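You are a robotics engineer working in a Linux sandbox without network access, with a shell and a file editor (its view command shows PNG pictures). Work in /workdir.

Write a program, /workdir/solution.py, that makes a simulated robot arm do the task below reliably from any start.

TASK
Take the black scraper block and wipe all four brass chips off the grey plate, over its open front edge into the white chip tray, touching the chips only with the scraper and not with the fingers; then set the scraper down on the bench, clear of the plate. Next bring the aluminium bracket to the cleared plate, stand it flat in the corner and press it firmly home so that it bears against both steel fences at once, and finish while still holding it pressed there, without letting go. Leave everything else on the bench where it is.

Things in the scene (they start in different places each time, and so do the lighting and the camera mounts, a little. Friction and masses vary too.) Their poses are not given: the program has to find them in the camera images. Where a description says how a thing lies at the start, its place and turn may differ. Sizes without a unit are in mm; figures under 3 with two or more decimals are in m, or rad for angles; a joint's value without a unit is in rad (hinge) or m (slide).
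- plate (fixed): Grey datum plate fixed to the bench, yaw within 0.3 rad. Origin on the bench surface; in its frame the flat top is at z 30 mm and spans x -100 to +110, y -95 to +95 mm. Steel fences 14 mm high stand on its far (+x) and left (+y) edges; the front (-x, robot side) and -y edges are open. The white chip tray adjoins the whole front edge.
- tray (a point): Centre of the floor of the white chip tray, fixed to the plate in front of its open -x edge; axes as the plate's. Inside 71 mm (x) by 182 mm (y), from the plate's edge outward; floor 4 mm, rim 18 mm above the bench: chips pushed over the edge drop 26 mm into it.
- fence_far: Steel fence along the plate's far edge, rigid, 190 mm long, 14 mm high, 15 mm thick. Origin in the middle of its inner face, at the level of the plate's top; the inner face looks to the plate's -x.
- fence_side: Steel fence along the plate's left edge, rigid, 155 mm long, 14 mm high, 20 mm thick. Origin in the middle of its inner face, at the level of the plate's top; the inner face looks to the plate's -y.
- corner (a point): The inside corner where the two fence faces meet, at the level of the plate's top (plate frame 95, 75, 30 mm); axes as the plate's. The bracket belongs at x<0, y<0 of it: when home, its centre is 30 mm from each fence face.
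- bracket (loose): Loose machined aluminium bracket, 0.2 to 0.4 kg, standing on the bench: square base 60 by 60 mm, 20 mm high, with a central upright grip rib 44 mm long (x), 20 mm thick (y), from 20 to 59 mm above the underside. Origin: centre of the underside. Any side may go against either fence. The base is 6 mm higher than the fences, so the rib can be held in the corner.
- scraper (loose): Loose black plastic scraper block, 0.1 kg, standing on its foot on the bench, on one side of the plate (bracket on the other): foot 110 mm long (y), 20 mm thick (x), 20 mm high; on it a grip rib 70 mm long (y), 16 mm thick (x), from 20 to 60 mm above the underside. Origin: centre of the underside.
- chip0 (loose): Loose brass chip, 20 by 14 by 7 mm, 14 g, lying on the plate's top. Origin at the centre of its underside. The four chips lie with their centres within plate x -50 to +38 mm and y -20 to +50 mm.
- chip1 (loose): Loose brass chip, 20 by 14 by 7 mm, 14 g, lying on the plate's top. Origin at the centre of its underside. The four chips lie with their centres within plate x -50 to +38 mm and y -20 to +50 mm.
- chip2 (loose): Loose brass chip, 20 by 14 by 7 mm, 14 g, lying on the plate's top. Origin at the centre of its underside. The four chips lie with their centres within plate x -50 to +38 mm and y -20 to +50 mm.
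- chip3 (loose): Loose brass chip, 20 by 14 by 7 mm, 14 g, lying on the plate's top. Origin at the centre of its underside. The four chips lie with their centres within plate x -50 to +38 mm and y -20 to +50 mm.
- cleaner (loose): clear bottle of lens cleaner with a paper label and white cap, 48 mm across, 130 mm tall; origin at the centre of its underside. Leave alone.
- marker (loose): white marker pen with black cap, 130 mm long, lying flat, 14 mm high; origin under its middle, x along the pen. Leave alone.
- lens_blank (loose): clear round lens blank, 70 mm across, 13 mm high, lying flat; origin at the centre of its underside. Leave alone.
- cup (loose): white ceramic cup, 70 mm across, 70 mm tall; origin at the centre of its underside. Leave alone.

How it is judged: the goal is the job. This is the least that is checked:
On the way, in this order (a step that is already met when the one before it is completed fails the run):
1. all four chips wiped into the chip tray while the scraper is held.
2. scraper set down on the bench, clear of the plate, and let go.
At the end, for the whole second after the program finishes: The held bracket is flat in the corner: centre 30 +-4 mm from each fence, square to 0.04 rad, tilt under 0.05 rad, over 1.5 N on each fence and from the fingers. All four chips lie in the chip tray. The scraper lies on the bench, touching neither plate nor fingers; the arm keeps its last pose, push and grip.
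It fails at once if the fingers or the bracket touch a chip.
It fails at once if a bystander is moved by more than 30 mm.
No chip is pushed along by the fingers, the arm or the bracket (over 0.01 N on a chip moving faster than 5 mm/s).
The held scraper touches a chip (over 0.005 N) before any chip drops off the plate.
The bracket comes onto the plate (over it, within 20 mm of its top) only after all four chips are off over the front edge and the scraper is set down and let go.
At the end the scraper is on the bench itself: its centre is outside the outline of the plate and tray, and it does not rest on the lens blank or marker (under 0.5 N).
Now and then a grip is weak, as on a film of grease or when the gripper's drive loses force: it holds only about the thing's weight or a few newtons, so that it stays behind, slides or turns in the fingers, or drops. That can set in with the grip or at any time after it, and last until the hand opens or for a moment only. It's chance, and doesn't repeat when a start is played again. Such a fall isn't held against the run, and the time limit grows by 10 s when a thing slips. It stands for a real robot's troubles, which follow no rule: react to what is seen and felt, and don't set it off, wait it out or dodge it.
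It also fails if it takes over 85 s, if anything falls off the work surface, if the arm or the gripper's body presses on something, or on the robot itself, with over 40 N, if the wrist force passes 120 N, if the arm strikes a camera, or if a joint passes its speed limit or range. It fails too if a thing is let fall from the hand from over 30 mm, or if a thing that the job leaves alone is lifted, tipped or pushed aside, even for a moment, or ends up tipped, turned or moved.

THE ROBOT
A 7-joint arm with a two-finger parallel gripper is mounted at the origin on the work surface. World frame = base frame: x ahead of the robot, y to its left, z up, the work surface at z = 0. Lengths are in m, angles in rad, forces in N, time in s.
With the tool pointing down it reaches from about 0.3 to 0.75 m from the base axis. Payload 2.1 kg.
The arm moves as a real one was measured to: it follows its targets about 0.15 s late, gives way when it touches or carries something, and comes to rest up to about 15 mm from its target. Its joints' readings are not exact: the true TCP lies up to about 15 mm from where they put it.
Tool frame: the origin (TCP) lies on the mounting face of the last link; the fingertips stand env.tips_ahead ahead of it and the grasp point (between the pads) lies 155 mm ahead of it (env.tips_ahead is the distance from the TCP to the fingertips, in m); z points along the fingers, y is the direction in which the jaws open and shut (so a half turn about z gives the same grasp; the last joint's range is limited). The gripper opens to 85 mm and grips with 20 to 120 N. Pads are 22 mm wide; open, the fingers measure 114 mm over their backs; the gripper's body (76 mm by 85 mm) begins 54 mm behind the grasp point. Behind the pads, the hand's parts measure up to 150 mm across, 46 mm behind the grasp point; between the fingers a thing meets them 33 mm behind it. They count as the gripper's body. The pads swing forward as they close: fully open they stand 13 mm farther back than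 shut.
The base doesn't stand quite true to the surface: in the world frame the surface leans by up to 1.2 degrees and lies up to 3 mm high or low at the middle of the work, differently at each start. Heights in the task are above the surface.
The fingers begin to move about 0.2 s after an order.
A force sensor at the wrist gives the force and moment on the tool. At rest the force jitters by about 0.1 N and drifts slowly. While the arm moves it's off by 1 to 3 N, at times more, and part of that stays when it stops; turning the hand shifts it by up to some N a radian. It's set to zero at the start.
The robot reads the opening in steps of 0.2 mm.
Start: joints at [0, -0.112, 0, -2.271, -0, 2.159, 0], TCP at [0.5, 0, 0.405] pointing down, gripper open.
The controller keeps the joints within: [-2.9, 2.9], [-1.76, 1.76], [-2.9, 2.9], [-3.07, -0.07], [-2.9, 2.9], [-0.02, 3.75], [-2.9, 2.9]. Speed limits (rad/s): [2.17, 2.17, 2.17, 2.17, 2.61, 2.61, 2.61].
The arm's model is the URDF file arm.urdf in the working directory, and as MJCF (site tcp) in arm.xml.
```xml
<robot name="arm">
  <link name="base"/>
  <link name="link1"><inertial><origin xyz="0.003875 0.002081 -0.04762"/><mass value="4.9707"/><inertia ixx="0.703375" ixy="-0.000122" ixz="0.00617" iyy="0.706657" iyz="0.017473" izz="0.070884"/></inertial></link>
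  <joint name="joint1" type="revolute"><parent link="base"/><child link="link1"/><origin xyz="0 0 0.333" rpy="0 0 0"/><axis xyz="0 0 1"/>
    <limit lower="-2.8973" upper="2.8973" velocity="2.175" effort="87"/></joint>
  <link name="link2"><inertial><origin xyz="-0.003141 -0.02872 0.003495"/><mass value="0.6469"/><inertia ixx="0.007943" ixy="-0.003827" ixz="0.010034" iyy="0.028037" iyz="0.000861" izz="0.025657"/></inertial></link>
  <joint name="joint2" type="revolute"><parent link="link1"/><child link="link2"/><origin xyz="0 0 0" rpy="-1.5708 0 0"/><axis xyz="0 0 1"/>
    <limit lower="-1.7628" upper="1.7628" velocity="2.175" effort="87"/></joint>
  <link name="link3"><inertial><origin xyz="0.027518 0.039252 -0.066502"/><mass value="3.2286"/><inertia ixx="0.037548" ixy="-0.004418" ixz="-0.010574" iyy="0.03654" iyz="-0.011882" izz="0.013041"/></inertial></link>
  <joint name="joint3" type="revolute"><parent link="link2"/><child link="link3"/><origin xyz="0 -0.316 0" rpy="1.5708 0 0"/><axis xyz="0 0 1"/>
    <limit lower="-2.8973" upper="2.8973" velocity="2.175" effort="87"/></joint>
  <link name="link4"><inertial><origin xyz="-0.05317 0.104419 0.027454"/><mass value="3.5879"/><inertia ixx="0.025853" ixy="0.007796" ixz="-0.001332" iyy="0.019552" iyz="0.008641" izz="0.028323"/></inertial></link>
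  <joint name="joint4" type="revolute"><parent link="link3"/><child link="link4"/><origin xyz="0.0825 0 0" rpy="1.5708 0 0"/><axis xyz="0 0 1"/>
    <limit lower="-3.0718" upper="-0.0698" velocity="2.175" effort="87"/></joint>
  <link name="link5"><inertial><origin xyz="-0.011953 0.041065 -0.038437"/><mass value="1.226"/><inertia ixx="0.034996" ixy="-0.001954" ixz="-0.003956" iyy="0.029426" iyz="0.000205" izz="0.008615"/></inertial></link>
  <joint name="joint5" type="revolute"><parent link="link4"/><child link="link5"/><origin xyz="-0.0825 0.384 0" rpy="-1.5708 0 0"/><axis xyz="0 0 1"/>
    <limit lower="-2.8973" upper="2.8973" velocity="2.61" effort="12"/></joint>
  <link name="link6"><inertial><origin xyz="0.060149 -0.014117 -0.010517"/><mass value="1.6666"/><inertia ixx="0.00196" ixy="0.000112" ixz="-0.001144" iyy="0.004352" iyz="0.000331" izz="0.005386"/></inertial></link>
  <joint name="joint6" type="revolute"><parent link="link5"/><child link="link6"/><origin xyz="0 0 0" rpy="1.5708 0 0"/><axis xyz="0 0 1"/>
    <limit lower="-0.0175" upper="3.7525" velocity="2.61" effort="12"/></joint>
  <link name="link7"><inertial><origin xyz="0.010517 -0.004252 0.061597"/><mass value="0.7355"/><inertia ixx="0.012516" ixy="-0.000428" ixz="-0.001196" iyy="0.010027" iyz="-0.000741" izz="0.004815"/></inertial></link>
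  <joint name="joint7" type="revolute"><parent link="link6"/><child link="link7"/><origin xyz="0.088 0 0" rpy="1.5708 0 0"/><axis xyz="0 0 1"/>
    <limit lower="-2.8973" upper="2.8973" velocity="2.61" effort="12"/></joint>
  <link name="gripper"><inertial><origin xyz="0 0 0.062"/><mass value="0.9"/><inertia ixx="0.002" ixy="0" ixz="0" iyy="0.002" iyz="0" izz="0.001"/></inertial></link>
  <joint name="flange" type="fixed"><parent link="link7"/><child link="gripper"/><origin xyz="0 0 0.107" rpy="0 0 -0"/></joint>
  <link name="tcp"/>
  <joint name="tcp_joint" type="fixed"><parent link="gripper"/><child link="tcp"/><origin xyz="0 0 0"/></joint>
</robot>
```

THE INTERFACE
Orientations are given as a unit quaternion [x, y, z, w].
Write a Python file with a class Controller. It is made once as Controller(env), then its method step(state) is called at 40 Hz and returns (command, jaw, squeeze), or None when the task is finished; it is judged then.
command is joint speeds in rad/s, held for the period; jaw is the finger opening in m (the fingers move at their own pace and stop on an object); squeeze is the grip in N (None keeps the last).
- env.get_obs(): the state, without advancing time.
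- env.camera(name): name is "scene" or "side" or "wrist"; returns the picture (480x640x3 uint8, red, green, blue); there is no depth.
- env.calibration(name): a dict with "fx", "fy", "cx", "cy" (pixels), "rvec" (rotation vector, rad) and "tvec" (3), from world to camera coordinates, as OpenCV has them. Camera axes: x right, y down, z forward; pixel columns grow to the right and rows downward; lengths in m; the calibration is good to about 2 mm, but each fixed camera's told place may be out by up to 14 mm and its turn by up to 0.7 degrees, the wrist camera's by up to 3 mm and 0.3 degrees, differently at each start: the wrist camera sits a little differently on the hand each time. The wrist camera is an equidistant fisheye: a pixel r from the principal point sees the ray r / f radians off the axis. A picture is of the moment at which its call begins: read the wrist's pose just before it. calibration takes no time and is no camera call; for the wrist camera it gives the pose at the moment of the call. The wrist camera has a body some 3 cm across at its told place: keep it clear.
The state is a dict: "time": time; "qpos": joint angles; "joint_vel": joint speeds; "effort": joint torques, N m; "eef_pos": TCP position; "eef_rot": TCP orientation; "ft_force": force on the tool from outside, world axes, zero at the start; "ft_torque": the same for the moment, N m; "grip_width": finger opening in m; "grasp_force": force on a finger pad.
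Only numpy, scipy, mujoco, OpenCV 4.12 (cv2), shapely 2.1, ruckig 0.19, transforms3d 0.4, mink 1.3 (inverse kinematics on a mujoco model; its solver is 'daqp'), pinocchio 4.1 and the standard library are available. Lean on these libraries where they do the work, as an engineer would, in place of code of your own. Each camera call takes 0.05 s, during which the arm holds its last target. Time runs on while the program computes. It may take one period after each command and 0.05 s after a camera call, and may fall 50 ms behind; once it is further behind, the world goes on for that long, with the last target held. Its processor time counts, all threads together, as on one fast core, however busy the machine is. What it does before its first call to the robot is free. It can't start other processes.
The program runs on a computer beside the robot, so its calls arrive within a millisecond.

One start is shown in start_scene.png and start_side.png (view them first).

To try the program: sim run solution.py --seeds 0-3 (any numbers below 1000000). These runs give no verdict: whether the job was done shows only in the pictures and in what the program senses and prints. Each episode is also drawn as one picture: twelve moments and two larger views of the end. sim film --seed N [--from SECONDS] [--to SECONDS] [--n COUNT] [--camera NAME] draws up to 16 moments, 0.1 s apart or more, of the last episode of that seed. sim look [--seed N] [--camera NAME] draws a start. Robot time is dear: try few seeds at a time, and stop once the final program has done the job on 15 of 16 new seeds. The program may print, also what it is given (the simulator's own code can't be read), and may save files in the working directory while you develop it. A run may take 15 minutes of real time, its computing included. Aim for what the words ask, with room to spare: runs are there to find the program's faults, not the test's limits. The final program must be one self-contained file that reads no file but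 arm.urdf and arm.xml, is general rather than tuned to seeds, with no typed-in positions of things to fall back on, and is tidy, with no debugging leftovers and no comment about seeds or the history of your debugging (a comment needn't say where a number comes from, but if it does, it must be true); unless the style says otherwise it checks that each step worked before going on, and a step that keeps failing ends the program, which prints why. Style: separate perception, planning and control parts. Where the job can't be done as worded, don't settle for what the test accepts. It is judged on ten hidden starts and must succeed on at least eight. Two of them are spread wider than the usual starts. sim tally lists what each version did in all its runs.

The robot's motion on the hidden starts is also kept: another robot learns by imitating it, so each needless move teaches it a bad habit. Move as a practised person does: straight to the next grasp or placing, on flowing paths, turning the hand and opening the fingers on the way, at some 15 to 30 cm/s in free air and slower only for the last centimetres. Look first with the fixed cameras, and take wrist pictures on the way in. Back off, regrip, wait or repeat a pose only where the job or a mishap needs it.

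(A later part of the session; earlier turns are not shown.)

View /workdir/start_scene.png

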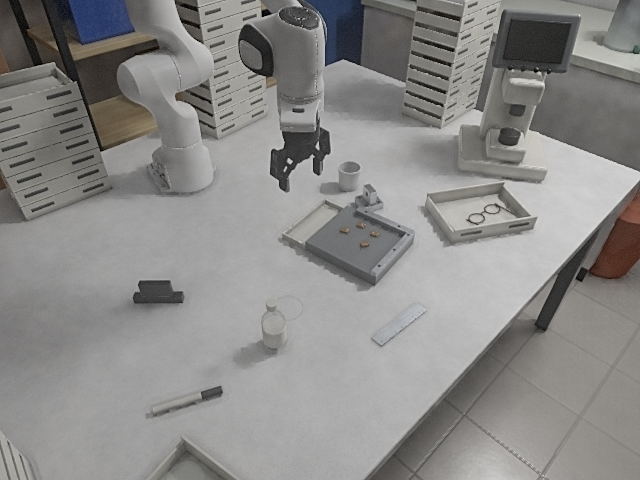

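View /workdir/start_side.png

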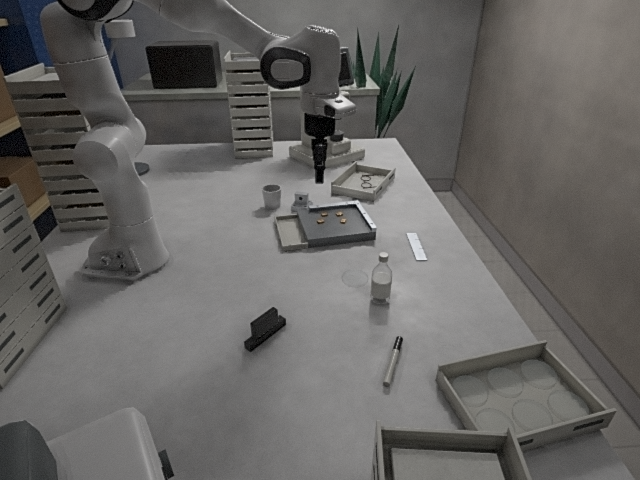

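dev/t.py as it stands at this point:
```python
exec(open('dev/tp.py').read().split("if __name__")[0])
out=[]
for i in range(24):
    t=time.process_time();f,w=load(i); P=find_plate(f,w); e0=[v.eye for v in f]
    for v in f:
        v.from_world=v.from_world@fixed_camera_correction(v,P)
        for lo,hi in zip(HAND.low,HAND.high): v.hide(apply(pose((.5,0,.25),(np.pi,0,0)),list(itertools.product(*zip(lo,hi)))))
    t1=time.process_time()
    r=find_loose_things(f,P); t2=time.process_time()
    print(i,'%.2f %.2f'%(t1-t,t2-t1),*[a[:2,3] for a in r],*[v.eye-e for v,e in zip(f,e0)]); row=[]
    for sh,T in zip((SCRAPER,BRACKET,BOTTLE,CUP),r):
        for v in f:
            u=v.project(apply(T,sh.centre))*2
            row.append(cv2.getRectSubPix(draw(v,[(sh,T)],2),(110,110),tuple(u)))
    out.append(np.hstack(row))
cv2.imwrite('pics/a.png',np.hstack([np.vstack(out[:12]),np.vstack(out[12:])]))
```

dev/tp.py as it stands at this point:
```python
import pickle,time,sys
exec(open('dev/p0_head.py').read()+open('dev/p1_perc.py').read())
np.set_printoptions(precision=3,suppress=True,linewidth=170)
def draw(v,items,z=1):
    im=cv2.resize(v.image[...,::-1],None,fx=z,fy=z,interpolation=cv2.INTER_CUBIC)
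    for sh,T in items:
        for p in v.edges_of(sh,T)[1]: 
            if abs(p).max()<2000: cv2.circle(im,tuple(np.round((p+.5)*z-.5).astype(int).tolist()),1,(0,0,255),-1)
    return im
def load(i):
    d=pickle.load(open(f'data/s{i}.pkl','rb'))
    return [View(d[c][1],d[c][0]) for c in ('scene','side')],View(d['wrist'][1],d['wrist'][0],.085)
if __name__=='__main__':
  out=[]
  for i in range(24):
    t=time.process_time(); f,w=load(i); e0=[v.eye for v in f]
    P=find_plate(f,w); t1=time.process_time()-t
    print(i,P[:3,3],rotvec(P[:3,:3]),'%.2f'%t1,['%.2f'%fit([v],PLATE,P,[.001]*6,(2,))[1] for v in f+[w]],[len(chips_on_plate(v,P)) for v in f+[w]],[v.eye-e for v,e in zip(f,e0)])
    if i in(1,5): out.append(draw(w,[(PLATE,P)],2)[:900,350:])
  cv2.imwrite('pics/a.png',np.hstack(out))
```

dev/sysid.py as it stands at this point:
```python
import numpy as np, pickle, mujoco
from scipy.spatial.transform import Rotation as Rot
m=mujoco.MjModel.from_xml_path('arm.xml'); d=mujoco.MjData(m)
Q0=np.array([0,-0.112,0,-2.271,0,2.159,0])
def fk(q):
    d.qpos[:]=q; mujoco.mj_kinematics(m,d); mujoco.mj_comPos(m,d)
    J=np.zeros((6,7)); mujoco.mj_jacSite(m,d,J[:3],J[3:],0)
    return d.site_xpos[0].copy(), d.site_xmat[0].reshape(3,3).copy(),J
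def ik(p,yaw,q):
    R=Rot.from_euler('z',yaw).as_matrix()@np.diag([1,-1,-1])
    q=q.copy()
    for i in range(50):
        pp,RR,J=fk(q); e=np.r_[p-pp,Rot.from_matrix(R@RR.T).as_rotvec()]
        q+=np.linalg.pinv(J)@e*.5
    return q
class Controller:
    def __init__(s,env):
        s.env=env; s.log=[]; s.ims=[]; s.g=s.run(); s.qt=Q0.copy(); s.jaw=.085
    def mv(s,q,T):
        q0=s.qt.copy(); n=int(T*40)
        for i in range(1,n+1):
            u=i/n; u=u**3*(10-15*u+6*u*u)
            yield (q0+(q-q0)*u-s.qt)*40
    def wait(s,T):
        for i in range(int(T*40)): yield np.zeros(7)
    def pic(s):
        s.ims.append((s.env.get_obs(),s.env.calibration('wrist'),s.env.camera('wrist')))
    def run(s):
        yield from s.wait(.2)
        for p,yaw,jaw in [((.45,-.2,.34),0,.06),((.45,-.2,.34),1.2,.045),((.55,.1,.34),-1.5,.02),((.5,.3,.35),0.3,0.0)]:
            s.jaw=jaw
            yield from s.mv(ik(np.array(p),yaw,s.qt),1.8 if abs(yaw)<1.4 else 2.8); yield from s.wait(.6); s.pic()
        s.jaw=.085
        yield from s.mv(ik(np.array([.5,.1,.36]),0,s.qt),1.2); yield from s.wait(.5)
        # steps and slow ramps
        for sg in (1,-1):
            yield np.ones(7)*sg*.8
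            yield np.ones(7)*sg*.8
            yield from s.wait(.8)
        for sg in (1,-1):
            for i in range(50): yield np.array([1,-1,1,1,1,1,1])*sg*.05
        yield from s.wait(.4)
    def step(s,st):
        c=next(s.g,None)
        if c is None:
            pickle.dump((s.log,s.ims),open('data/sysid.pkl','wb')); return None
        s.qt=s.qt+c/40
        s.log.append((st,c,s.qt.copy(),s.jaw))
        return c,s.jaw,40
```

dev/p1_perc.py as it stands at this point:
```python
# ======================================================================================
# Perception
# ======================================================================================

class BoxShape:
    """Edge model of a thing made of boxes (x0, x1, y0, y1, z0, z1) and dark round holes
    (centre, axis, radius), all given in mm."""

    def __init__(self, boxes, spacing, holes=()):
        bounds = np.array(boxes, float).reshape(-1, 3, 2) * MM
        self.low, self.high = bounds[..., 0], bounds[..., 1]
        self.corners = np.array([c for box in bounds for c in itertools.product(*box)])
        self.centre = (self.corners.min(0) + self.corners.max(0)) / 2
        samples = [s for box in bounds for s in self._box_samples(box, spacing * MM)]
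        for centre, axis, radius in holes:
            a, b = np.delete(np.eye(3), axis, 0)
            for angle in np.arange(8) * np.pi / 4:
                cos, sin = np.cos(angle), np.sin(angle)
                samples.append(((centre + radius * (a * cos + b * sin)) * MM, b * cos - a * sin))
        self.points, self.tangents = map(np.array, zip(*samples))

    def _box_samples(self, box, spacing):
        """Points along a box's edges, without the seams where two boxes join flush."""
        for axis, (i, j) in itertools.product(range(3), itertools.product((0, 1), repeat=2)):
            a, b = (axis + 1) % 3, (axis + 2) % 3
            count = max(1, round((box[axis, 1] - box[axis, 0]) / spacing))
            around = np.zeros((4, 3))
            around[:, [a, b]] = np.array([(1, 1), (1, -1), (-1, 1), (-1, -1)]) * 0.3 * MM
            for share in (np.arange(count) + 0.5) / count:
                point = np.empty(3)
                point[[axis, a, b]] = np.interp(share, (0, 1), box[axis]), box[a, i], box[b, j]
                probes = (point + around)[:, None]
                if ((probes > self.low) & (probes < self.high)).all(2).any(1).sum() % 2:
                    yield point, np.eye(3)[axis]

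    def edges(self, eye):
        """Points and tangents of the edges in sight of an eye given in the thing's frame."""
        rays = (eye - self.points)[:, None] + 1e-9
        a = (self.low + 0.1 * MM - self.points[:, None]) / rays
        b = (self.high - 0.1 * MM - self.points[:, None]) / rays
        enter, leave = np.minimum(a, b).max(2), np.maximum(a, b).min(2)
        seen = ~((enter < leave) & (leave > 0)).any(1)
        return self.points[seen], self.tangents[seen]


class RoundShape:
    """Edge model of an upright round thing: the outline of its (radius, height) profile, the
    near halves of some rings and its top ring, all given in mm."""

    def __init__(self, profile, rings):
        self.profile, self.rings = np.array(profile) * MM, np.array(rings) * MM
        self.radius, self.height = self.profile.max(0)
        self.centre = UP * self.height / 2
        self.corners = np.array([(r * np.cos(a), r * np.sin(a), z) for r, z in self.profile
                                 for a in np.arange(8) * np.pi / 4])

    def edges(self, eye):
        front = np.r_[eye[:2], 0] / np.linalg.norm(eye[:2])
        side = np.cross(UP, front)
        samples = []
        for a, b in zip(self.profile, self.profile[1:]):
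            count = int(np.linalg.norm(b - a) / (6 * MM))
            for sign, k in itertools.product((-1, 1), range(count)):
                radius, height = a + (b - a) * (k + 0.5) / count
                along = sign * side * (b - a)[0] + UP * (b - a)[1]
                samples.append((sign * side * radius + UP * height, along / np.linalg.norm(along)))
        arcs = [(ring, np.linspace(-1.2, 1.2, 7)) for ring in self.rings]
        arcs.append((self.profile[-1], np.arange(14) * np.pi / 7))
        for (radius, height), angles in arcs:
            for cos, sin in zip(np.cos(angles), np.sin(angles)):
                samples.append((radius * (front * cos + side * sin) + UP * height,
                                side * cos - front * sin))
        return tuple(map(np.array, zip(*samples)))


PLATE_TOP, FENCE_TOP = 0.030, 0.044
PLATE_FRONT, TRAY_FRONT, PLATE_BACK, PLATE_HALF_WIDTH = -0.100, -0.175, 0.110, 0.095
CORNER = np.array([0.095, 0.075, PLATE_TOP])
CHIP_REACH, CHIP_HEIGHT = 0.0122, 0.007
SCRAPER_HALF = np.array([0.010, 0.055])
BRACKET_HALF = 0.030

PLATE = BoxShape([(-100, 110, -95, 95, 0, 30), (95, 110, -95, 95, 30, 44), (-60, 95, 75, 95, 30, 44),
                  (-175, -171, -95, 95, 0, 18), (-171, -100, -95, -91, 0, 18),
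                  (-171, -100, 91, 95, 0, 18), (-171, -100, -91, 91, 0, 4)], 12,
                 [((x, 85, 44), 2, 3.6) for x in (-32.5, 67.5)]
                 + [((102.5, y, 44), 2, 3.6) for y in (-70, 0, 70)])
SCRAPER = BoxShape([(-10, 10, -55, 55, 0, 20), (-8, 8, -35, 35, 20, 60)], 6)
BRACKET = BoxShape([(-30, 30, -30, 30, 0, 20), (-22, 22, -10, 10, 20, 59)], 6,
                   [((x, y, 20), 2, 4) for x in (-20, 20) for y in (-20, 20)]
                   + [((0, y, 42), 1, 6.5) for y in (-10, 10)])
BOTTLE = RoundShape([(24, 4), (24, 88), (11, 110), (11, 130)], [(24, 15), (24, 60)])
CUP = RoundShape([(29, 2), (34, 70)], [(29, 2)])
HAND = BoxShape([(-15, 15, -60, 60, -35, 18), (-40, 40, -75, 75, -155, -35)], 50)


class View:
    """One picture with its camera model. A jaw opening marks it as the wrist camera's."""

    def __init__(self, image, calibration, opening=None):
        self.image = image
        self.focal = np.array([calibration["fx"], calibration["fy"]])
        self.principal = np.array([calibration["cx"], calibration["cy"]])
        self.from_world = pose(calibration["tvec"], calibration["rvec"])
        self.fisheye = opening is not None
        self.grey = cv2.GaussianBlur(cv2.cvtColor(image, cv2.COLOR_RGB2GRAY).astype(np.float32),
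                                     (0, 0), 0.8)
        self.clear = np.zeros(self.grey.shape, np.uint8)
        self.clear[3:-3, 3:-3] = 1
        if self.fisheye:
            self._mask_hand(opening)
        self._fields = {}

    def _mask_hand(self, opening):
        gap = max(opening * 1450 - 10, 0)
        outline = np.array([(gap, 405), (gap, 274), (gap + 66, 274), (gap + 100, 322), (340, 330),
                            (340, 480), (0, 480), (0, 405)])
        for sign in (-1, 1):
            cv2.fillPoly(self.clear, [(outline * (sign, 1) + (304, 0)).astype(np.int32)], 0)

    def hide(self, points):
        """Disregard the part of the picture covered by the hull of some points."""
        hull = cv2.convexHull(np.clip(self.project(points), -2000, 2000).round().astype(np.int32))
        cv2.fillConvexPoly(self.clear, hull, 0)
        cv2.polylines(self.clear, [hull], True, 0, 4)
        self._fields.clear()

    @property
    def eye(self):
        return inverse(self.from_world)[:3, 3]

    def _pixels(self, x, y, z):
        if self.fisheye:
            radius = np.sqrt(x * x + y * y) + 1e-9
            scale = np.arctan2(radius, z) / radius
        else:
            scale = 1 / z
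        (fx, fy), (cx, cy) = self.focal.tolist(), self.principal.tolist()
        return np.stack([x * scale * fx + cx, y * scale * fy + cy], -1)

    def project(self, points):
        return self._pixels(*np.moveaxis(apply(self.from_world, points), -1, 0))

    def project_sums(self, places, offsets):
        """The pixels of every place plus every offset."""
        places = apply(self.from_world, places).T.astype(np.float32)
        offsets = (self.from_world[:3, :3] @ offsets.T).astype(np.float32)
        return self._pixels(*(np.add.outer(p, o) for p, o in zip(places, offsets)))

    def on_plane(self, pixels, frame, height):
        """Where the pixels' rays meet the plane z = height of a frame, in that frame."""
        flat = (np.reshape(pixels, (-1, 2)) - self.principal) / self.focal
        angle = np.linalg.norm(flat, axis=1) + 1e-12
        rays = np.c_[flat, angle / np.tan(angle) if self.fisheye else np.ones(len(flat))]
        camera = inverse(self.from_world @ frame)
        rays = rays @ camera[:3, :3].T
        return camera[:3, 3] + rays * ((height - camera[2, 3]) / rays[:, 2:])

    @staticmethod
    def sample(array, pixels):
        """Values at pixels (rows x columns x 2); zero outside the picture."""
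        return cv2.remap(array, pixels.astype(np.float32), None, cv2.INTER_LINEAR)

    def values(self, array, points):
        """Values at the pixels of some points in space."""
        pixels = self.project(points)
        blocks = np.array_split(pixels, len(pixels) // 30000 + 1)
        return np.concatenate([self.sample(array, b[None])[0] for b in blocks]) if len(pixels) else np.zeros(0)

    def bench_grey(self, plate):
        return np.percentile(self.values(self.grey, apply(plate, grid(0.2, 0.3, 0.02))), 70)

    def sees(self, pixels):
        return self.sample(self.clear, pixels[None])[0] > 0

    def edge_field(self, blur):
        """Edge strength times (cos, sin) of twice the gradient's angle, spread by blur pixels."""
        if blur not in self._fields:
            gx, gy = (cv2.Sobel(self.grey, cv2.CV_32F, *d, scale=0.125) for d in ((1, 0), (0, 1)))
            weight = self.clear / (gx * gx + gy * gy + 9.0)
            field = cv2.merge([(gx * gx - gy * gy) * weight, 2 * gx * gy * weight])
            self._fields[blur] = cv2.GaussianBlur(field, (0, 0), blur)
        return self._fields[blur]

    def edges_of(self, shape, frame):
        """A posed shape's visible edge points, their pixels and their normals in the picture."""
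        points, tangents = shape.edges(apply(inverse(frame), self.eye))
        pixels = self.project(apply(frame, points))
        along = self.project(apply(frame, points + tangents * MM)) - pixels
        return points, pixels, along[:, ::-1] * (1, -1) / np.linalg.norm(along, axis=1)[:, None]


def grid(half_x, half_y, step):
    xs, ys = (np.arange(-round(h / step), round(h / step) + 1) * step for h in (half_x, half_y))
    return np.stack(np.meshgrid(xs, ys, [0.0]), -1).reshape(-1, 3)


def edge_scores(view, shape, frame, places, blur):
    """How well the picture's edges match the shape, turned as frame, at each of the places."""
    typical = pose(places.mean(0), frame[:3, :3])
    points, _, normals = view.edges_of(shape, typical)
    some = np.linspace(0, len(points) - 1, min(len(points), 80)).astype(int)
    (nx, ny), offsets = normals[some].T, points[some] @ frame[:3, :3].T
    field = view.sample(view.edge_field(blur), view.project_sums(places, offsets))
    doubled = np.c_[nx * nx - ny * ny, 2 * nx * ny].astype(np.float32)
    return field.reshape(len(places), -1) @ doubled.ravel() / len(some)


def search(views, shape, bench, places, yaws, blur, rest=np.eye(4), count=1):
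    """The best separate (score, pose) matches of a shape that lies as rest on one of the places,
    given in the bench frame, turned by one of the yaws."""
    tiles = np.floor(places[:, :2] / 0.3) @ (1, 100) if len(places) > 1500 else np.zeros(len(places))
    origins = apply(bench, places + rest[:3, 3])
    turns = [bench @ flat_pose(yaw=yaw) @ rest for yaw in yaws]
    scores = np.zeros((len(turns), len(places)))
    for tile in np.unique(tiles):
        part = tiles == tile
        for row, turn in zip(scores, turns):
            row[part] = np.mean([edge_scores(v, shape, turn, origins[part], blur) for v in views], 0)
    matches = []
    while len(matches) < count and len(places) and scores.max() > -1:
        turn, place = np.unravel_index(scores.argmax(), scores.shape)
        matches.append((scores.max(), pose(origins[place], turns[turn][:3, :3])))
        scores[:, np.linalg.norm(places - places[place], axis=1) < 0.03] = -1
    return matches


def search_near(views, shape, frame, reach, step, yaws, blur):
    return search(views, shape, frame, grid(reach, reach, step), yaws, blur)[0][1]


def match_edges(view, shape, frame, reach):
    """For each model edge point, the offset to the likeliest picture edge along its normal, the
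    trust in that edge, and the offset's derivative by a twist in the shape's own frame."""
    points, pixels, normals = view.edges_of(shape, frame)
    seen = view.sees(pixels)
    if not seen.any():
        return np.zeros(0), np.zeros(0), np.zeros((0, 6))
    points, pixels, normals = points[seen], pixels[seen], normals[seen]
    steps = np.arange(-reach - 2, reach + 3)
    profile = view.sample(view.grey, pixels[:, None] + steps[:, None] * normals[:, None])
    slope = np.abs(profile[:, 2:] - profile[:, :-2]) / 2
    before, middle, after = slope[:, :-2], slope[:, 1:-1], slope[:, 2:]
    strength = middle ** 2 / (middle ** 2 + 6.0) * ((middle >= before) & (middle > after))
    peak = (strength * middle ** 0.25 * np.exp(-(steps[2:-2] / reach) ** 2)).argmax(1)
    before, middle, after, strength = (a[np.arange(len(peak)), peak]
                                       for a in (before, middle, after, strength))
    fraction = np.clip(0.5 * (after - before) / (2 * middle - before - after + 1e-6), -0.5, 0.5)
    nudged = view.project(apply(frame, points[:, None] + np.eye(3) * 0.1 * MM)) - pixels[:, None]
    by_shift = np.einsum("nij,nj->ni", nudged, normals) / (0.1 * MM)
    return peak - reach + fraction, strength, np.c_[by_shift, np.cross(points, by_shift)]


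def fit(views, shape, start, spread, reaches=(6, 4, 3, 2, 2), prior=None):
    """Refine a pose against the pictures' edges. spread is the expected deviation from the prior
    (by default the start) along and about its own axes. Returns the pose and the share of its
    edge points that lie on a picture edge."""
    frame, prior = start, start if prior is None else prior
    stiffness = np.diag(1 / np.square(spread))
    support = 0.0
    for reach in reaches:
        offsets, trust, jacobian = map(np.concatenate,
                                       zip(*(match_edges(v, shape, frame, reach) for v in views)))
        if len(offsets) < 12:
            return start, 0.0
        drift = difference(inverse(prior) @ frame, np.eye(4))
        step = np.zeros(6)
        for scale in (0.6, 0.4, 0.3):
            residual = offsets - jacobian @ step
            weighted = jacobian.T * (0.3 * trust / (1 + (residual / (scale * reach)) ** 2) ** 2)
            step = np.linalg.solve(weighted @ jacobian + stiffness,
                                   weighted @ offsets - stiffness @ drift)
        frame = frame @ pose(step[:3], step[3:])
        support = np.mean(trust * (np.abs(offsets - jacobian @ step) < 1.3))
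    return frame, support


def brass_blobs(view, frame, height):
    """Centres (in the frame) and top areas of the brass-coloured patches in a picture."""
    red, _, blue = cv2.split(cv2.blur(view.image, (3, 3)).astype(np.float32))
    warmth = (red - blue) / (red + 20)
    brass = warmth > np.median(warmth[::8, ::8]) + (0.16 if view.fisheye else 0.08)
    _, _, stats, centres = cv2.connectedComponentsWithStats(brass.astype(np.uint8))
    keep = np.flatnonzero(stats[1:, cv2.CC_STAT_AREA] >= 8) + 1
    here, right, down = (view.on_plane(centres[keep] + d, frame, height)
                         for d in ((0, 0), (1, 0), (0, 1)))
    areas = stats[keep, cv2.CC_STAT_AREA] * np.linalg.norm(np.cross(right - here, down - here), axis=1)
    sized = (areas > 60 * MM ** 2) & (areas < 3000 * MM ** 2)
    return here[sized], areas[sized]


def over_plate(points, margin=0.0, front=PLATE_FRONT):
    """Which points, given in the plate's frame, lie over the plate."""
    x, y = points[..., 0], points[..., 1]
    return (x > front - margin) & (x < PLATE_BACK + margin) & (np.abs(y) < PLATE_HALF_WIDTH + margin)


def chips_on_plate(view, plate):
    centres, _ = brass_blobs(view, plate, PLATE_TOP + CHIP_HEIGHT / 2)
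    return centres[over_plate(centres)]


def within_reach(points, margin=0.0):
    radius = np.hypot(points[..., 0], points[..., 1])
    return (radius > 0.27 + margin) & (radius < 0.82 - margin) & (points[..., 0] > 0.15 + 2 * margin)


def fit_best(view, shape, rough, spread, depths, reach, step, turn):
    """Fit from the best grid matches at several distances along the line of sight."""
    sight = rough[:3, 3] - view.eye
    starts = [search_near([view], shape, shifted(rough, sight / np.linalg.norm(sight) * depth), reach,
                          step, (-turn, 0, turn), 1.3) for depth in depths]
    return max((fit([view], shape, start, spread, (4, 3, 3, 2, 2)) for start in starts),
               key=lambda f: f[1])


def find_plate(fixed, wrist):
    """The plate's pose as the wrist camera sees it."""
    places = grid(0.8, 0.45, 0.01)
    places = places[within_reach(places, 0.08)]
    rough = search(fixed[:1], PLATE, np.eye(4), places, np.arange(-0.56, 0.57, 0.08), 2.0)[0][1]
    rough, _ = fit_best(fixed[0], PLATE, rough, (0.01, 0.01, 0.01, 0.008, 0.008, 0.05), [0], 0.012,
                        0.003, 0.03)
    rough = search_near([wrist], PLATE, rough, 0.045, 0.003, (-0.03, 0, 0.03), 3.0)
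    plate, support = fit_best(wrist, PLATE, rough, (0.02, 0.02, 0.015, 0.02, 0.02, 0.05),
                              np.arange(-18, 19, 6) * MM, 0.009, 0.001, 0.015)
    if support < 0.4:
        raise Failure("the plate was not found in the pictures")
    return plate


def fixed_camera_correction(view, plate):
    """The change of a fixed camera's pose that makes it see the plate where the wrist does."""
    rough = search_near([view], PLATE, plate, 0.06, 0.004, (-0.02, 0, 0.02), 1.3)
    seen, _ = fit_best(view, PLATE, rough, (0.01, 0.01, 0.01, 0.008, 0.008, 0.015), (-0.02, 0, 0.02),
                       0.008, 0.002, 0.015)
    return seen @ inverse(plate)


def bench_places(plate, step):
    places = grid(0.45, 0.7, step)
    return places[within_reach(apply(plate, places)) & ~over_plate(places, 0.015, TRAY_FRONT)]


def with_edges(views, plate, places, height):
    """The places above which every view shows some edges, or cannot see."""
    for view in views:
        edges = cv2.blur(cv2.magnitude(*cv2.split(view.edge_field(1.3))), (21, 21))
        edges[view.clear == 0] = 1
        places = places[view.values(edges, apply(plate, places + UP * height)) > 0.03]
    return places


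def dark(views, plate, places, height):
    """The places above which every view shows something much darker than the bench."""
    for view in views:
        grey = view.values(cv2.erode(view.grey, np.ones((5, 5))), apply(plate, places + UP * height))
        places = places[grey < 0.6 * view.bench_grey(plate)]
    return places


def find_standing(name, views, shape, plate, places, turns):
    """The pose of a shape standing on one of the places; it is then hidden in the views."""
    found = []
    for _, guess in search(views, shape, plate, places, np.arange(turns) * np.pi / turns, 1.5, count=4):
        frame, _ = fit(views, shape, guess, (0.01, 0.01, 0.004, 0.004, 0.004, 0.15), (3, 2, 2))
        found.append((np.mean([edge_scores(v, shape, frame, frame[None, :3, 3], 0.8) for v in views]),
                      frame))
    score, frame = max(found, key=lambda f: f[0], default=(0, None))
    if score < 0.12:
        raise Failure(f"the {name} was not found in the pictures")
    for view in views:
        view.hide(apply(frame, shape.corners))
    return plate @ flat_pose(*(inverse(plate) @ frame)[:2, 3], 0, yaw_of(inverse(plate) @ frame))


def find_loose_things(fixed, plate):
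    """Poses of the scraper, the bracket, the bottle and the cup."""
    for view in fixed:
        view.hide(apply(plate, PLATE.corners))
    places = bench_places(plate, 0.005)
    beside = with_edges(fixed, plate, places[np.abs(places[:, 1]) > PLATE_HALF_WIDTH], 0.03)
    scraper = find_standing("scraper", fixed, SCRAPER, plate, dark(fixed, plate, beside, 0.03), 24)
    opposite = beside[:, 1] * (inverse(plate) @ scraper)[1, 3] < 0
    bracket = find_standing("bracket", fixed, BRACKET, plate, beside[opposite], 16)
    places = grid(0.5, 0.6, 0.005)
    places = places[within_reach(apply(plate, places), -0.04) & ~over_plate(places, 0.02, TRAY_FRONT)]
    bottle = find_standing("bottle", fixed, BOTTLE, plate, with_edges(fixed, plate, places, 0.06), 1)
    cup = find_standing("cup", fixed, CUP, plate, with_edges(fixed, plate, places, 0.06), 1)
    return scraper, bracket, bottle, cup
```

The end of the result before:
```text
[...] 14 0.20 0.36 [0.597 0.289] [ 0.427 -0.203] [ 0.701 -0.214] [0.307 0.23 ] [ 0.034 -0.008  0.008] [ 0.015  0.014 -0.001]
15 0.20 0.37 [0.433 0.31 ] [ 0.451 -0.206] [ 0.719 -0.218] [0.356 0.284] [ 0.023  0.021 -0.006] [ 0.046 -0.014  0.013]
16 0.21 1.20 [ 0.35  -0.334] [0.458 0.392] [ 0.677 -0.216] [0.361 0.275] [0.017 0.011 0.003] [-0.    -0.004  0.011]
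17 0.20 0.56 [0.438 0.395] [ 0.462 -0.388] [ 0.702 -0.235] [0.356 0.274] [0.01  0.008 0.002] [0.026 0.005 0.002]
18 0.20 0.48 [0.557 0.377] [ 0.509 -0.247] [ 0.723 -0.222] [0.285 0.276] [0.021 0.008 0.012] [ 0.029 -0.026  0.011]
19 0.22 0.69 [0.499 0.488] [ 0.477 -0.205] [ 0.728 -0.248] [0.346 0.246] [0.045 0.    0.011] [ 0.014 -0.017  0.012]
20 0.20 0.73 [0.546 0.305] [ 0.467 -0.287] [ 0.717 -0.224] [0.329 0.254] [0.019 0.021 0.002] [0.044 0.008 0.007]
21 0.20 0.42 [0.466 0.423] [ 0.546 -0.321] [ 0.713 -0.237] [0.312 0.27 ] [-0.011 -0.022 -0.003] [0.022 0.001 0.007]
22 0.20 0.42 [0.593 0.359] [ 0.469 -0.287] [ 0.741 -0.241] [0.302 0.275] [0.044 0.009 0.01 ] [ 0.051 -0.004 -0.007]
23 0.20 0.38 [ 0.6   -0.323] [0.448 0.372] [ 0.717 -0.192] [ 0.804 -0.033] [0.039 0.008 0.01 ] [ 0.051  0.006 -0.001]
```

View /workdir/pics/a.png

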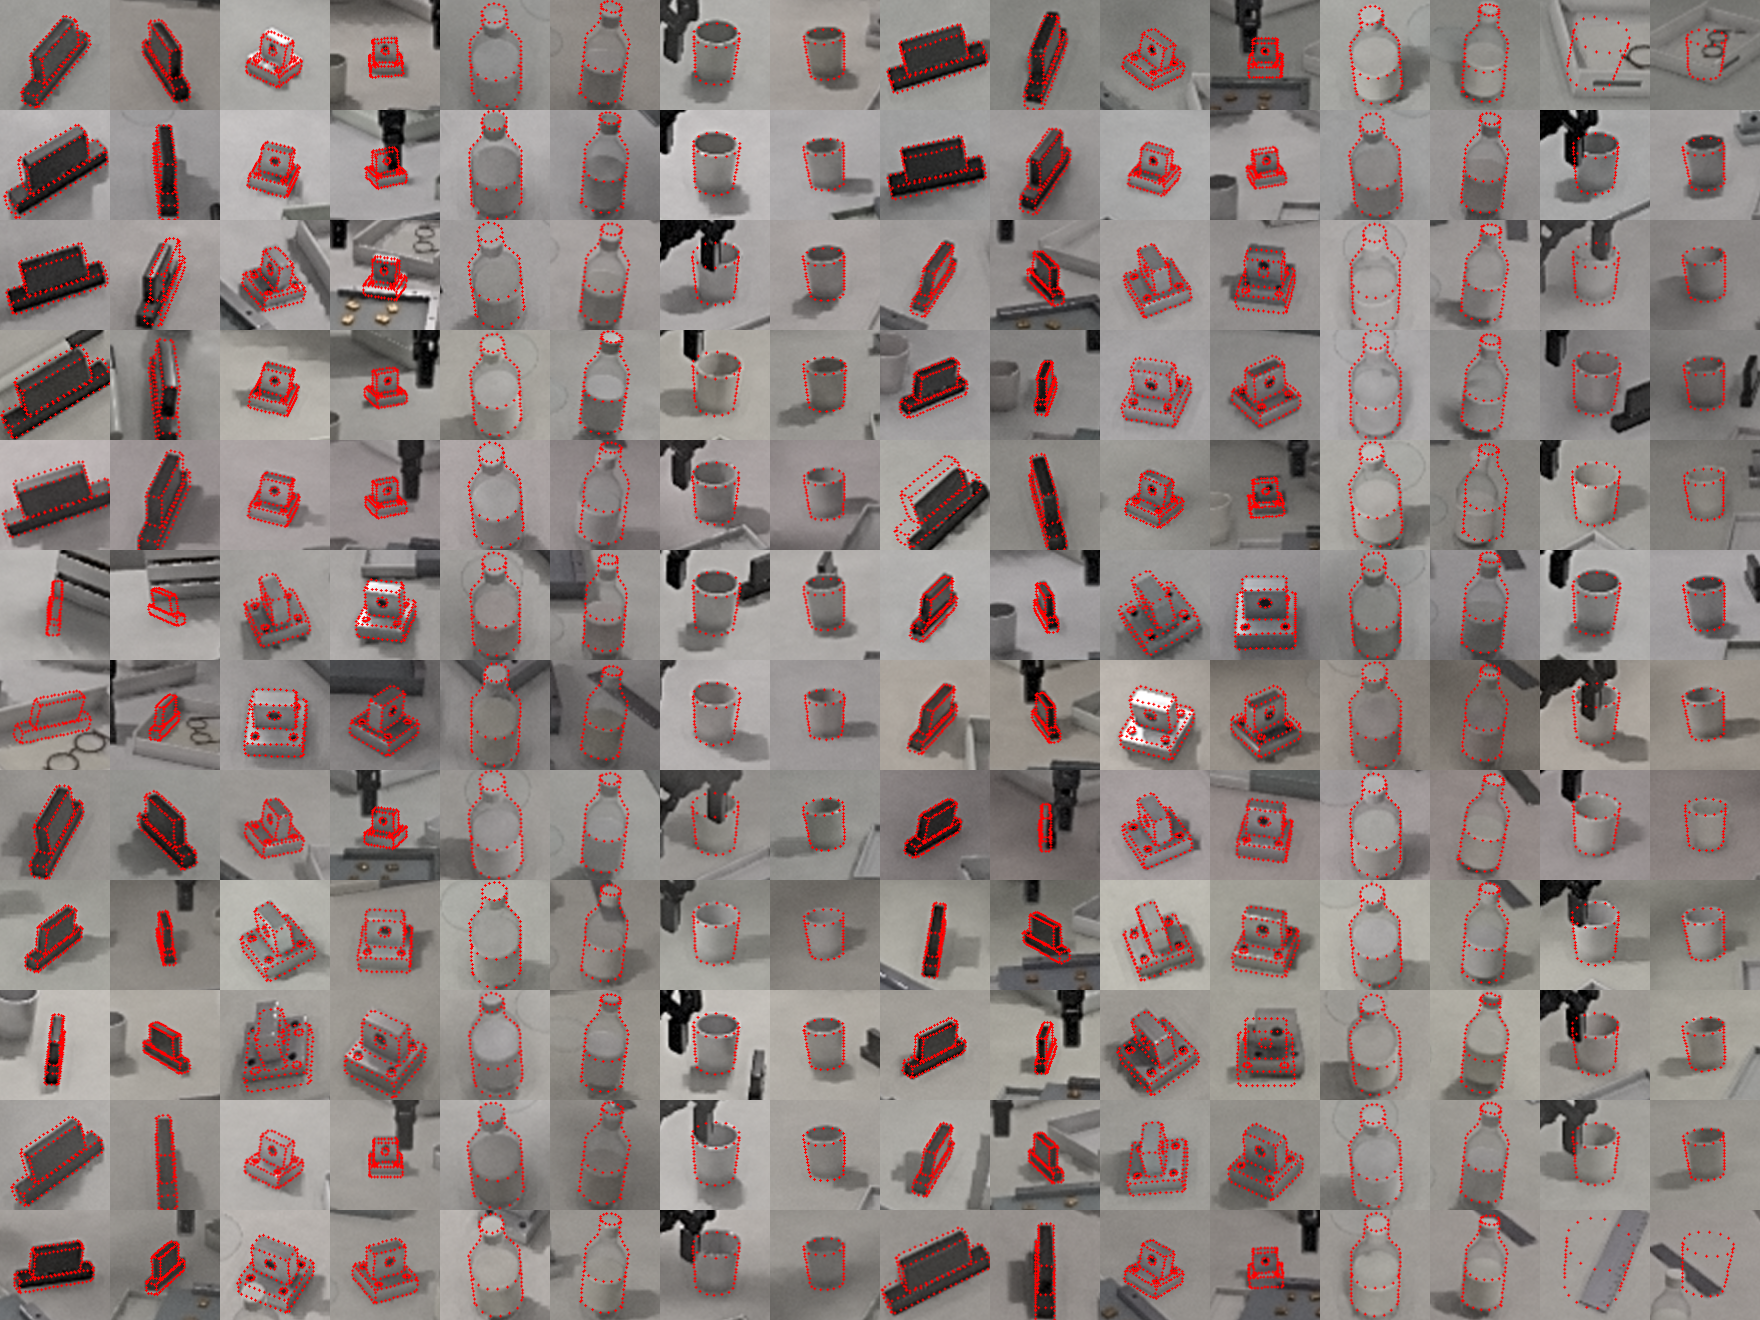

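```bash
cd /workdir; cat > dev/t2.py <<'E'
exec(open('dev/tp.py').read().split("if __name__")[0])
D=[]
for i in range(24):
    f,w=load(i); P=find_plate(f,w); r=[]
    for v in f:
        rough=search_near([v],PLATE,flat_pose(*P[:2,3],0,yaw_of(P)),.06,.004,(-.06,-.03,0,.03,.06),1.3)
        S,s=fit_best(v,PLATE,rough,(.01,.01,.01,.02,.02,.1),(-.02,0,.02),.008,.002,.015)
        r+=list(difference(S,P))
    D.append(r); print(i,np.array(r))
print(np.mean(D,0),np.std(D,0))
log,ims=pickle.load(open('data/sysid.pkl','rb')); f,w=load(5); P=find_plate(f,w)
for o,c,im in ims:
    v=View(im,c,o['grip_width']); rough=search_near([v],PLATE,P,.02,.002,(-.03,0,.03),2.)
    S,s=fit_best(v,PLATE,rough,(.01,.01,.01,.02,.02,.1),(-.01,0,.01),.008,.001,.015); print(difference(S,P),s)
E
python dev/t2.py
```

```text
0 [-0.018  0.015  0.004  0.023  0.022 -0.028 -0.011  0.006 -0.006  0.016  0.015 -0.035]
1 [ 0.001  0.005 -0.003  0.012 -0.002 -0.032 -0.004 -0.001 -0.011  0.005  0.009 -0.044]
2 [-0.016  0.021 -0.007  0.017  0.014 -0.021  0.004  0.03  -0.009  0.015  0.011 -0.011]
3 [-0.009  0.008 -0.016  0.014 -0.009 -0.023  0.002  0.003 -0.015  0.002  0.003 -0.024]
4 [-0.013  0.004  0.012  0.008  0.013 -0.023 -0.012 -0.009  0.007  0.01  -0.001 -0.041]
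5 [-0.007 -0.003 -0.001  0.004  0.013 -0.019 -0.011  0.01   0.002  0.016  0.008 -0.017]
6 [-0.012  0.01  -0.011  0.014  0.011 -0.018 -0.002  0.016 -0.006  0.007  0.006 -0.032]
7 [-0.006  0.011  0.007  0.004  0.004 -0.041 -0.014  0.017 -0.002  0.009  0.005 -0.028]
8 [ 0.005  0.002 -0.018 -0.003 -0.001 -0.024 -0.009 -0.003 -0.013  0.005  0.004 -0.026]
9 [-0.009  0.005  0.007 -0.004 -0.    -0.03  -0.018  0.012 -0.007 -0.002  0.01  -0.026]
10 [ 0.001  0.017  0.006  0.006  0.004 -0.035 -0.011  0.033  0.001  0.02   0.008 -0.031]
11 [-0.018 -0.009 -0.003  0.001  0.012 -0.015 -0.008  0.007  0.005  0.012  0.009 -0.016]
12 [ 0.031 -0.025  0.014 -0.     0.004 -0.031 -0.02   0.009  0.002 -0.008  0.005 -0.006]
13 [-0.001  0.002 -0.003 -0.004  0.011 -0.024 -0.007  0.005  0.001  0.004  0.02  -0.032]
14 [-0.016  0.016 -0.001  0.013 -0.012 -0.022 -0.017 -0.013 -0.003 -0.004  0.002  0.   ]
15 [-0.01   0.015 -0.012  0.016  0.009 -0.029 -0.009  0.017 -0.013  0.011  0.011 -0.028]
16 [-0.004  0.021 -0.016  0.02   0.015 -0.032 -0.005  0.002 -0.007  0.013 -0.005 -0.014]
17 [-0.001  0.008 -0.005  0.008  0.007 -0.016 -0.013  0.014 -0.013  0.01   0.011 -0.023]
18 [ 0.003  0.011 -0.01   0.014 -0.009 -0.031 -0.009  0.031 -0.004  0.026  0.    -0.013]
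19 [-0.028  0.02  -0.013  0.007 -0.003 -0.025 -0.004  0.019 -0.013  0.004 -0.02  -0.016]
20 [-0.004  0.009 -0.016  0.015  0.013 -0.026 -0.007  0.002 -0.014  0.011  0.01  -0.018]
21 [ 0.004  0.008  0.005 -0.014  0.002  0.013 -0.003  0.006 -0.017 -0.014  0.012  0.002]
22 [-0.02   0.015 -0.009  0.012  0.002 -0.041 -0.011 -0.001  0.011  0.012  0.009 -0.033]
23 [-0.003  0.005  0.004 -0.    -0.001 -0.038 -0.023  0.011 -0.011  0.011  0.019 -0.011]
[-0.006  0.008 -0.003  0.008  0.005 -0.025 -0.009  0.009 -0.006  0.008  0.007 -0.022] [0.011 0.01  0.009 0.009 0.008 0.011 0.006 0.011 0.007 0.009 0.008 0.012]
[-0.01   0.001 -0.004 -0.001  0.004  0.005] 0.8827634
[-0.009 -0.    -0.006 -0.003  0.001 -0.002] 0.91150576
[ 0.007  0.002  0.001  0.007 -0.005  0.003] 0.85119176
[0.011 0.004 0.002 0.006 0.001 0.005] 0.7662903
```

```bash
cd /workdir; python - <<'E'
s=open('dev/p1_perc.py').read()
a=s.index('def fixed_camera_correction'); b=s.index('def bench_places')
s=s[:a]+'''def align_fixed_cameras(fixed, plate):
    """The plate's pose for the fixed cameras, and for each the sideways shift of its told place
    that centres it there. Its turn is theirs, since the hand's turn is not read exactly."""
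    seen = []
    for view in fixed:
        rough = search_near([view], PLATE, flat_pose(*plate[:3, 3], yaw_of(plate)), 0.06, 0.004,
                            np.arange(-0.06, 0.07, 0.03), 1.3)
        seen.append(fit_best(view, PLATE, rough, (0.01, 0.01, 0.01, 0.01, 0.01, 0.05),
                             (-0.012, 0, 0.012), 0.006, 0.002, 0.015)[0])
    bench = pose(plate[:3, 3], Rotation.from_matrix([s[:3, :3] for s in seen]).mean().as_matrix())
    shifts = []
    for view, frame in zip(fixed, seen):
        sight = (frame[:3, 3] - view.eye) / np.linalg.norm(frame[:3, 3] - view.eye)
        error = frame[:3, 3] - plate[:3, 3]
        shifts.append(error - sight * (error @ sight))
    return bench, shifts


'''+s[b:]
a=s.index('def edge_scores'); b=s.index('def search(')
s=s[:a]+'''def edge_scores(views, shape, frame, places, blur):
    """How well the pictures' edges match the shape, turned as frame, at each of the places.
    Hidden edges count neither for nor against it."""
    typical = pose(places.mean(0), frame[:3, :3])
    agreement, visible = 0.0, 0.0
    for view in views:
        points, _, normals = view.edges_of(shape, typical)
        some = np.linspace(0, len(points) - 1, min(len(points), 80)).astype(int)
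        (nx, ny), offsets = normals[some].T, points[some] @ frame[:3, :3].T
        pixels = view.project_sums(places, offsets)
        doubled = np.c_[nx * nx - ny * ny, 2 * nx * ny].astype(np.float32)
        agreement += view.sample(view.edge_field(blur), pixels).reshape(len(places), -1) @ doubled.ravel() / len(some)
        visible += view.sample(view.clear, pixels[:, ::4]).mean(1)
    return agreement / (0.75 * visible + 0.25 * len(views))


'''+s[b:]
s=s.replace("np.mean([edge_scores(v, shape, turn, origins[part], blur) for v in views], 0)","edge_scores(views, shape, turn, origins[part], blur)")
s=s.replace('''        found.append((np.mean([edge_scores(v, shape, frame, frame[None, :3, 3], 0.8) for v in views]),
                      frame))
''','''        found.append((likeness(views, shape, frame, plate), frame))
''')
s=s.replace('''def find_standing''','''def likeness(views, shape, frame, plate):
    """The edge score of a fitted shape; the scraper must also be dark."""
    score = edge_scores(views, shape, frame, frame[None, :3, 3], 0.8)[0]
    if shape is SCRAPER:
        body = np.linspace(0.9 * shape.low + 0.1 * shape.high, 0.1 * shape.low + 0.9 * shape.high, 10)
        score *= np.mean([v.values(v.grey, apply(frame, body.reshape(-1, 3))) < 0.65 * v.bench_grey(plate)
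                          for v in views])
    return score


def find_standing''')
s=s.replace("cv2.erode(view.grey, np.ones((5, 5)))","cv2.erode(cv2.blur(view.grey, (3, 3)), np.ones((5, 5)))").replace("count=4","count=6")
s=s.replace("HAND = BoxShape([(-15, 15, -60, 60, -35, 18), (-40, 40, -75, 75, -155, -35)], 50)","HAND = BoxShape([(-12, 12, -57, -42, -35, 6), (-12, 12, 42, 57, -35, 6), (-18, 18, -75, 75, -100, -35),\n                 (-40, 40, -43, 43, -155, -54)], 50)")
open('dev/p1_perc.py','w').write(s)
s=open('dev/t.py').read()
s=s.replace('''    for v in f:
        v.from_world=v.from_world@fixed_camera_correction(v,P)
''','''    P,sh=align_fixed_cameras(f,P)
    for v,d in zip(f,sh):
        v.from_world=v.from_world@pose(d)
''')
open('dev/t.py','w').write(s)
E
python dev/t.py
```

View /workdir/pics/a.png

```text
0 0.35 0.57 [ 0.509 -0.172] [0.427 0.453] [ 0.73  -0.249] [0.328 0.326] [ 0.012 -0.007 -0.013] [0.012 0.    0.003]
1 0.23 1.76 [ 0.593 -0.277] [0.518 0.461] [ 0.719 -0.242] [0.359 0.305] [-0.003 -0.002  0.   ] [0.004 0.005 0.009]
2 0.23 0.59 [ 0.502 -0.234] [0.612 0.319] [ 0.685 -0.281] [0.304 0.263] [ 0.005 -0.006 -0.009] [-0.001 -0.003 -0.006]
3 0.23 1.60 [ 0.62  -0.373] [0.48 0.48] [ 0.664 -0.241] [0.365 0.247] [ 0.005 -0.002 -0.004] [-0.001  0.     0.   ]
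4 0.23 0.59 [ 0.47  -0.373] [0.47 0.46] [ 0.699 -0.267] [0.327 0.277] [ 0.013 -0.004 -0.013] [ 0.011 -0.001 -0.001]
5 0.23 0.63 [ 0.585 -0.088] [0.726 0.379] [ 0.669 -0.201] [0.359 0.288] [ 0.006  0.004 -0.001] [ 0.012 -0.005 -0.005]
6 0.23 0.56 [0.544 0.463] [ 0.635 -0.204] [ 0.738 -0.179] [0.376 0.314] [ 0.003 -0.001 -0.002] [ 0.004 -0.002 -0.003]
7 0.23 0.53 [ 0.452 -0.176] [0.567 0.408] [ 0.704 -0.25 ] [0.291 0.274] [ 0.003 -0.008 -0.01 ] [ 0.016 -0.004 -0.005]
8 0.24 0.81 [0.485 0.317] [ 0.483 -0.237] [ 0.728 -0.212] [0.33  0.314] [-0.011  0.004  0.01 ] [0.009 0.007 0.011]
9 0.19 0.42 [0.404 0.303] [ 0.508 -0.392] [ 0.682 -0.233] [0.308 0.319] [ 0.008 -0.004 -0.009] [ 0.019 -0.002  0.001]
10 0.18 0.50 [ 0.42 -0.28] [0.485 0.401] [ 0.722 -0.288] [0.333 0.25 ] [-0.003 -0.014 -0.009] [ 0.013 -0.01  -0.015]
11 0.23 0.53 [0.49  0.303] [ 0.613 -0.166] [ 0.683 -0.249] [0.325 0.283] [ 0.016  0.012 -0.001] [ 0.009 -0.005 -0.006]
12 0.23 0.60 [ 0.441 -0.265] [0.565 0.412] [ 0.654 -0.257] [0.269 0.335] [-0.011  0.004  0.011] [ 0.02  -0.005 -0.006]
13 0.24 0.62 [ 0.49  -0.189] [0.373 0.473] [ 0.696 -0.245] [0.295 0.301] [ 0.002  0.001 -0.   ] [ 0.007 -0.003 -0.004]
14 0.24 0.49 [0.6   0.286] [ 0.428 -0.196] [ 0.701 -0.219] [0.303 0.234] [ 0.008 -0.007 -0.011] [0.016 0.003 0.009]
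15 0.24 0.50 [0.446 0.309] [ 0.444 -0.204] [ 0.707 -0.222] [0.368 0.287] [ 0.    -0.003 -0.003] [0.011 0.    0.003]
16 0.25 0.67 [ 0.353 -0.327] [0.466 0.394] [ 0.665 -0.216] [0.371 0.276] [-0.008 -0.006 -0.   ] [0.006 0.002 0.005]
17 0.25 0.67 [0.442 0.399] [ 0.457 -0.385] [ 0.698 -0.239] [0.358 0.284] [-0.003 -0.003 -0.   ] [0.015 0.001 0.004]
18 0.25 0.67 [0.565 0.377] [ 0.505 -0.242] [ 0.713 -0.222] [0.296 0.28 ] [-0.008 -0.005  0.001] [ 0.013 -0.008 -0.009]
19 0.24 0.82 [0.516 0.479] [ 0.477 -0.197] [ 0.723 -0.249] [0.36  0.247] [ 0.012 -0.002 -0.01 ] [ 0.007 -0.     0.001]
20 0.25 0.88 [0.554 0.303] [ 0.449 -0.281] [ 0.7   -0.224] [0.333 0.26 ] [-0.004  0.001  0.004] [0.007 0.006 0.011]
21 0.25 0.59 [0.467 0.417] [ 0.549 -0.318] [ 0.709 -0.232] [0.313 0.271] [-0.003 -0.008 -0.005] [0.003 0.006 0.011]
22 0.22 0.53 [0.604 0.352] [ 0.454 -0.273] [ 0.73  -0.242] [0.307 0.286] [ 0.009 -0.002 -0.007] [ 0.01  -0.006 -0.008]
23 0.23 0.48 [ 0.591 -0.319] [0.454 0.373] [ 0.708 -0.195] [0.271 0.246] [ 0.002 -0.005 -0.006] [0.024 0.001 0.005]
```

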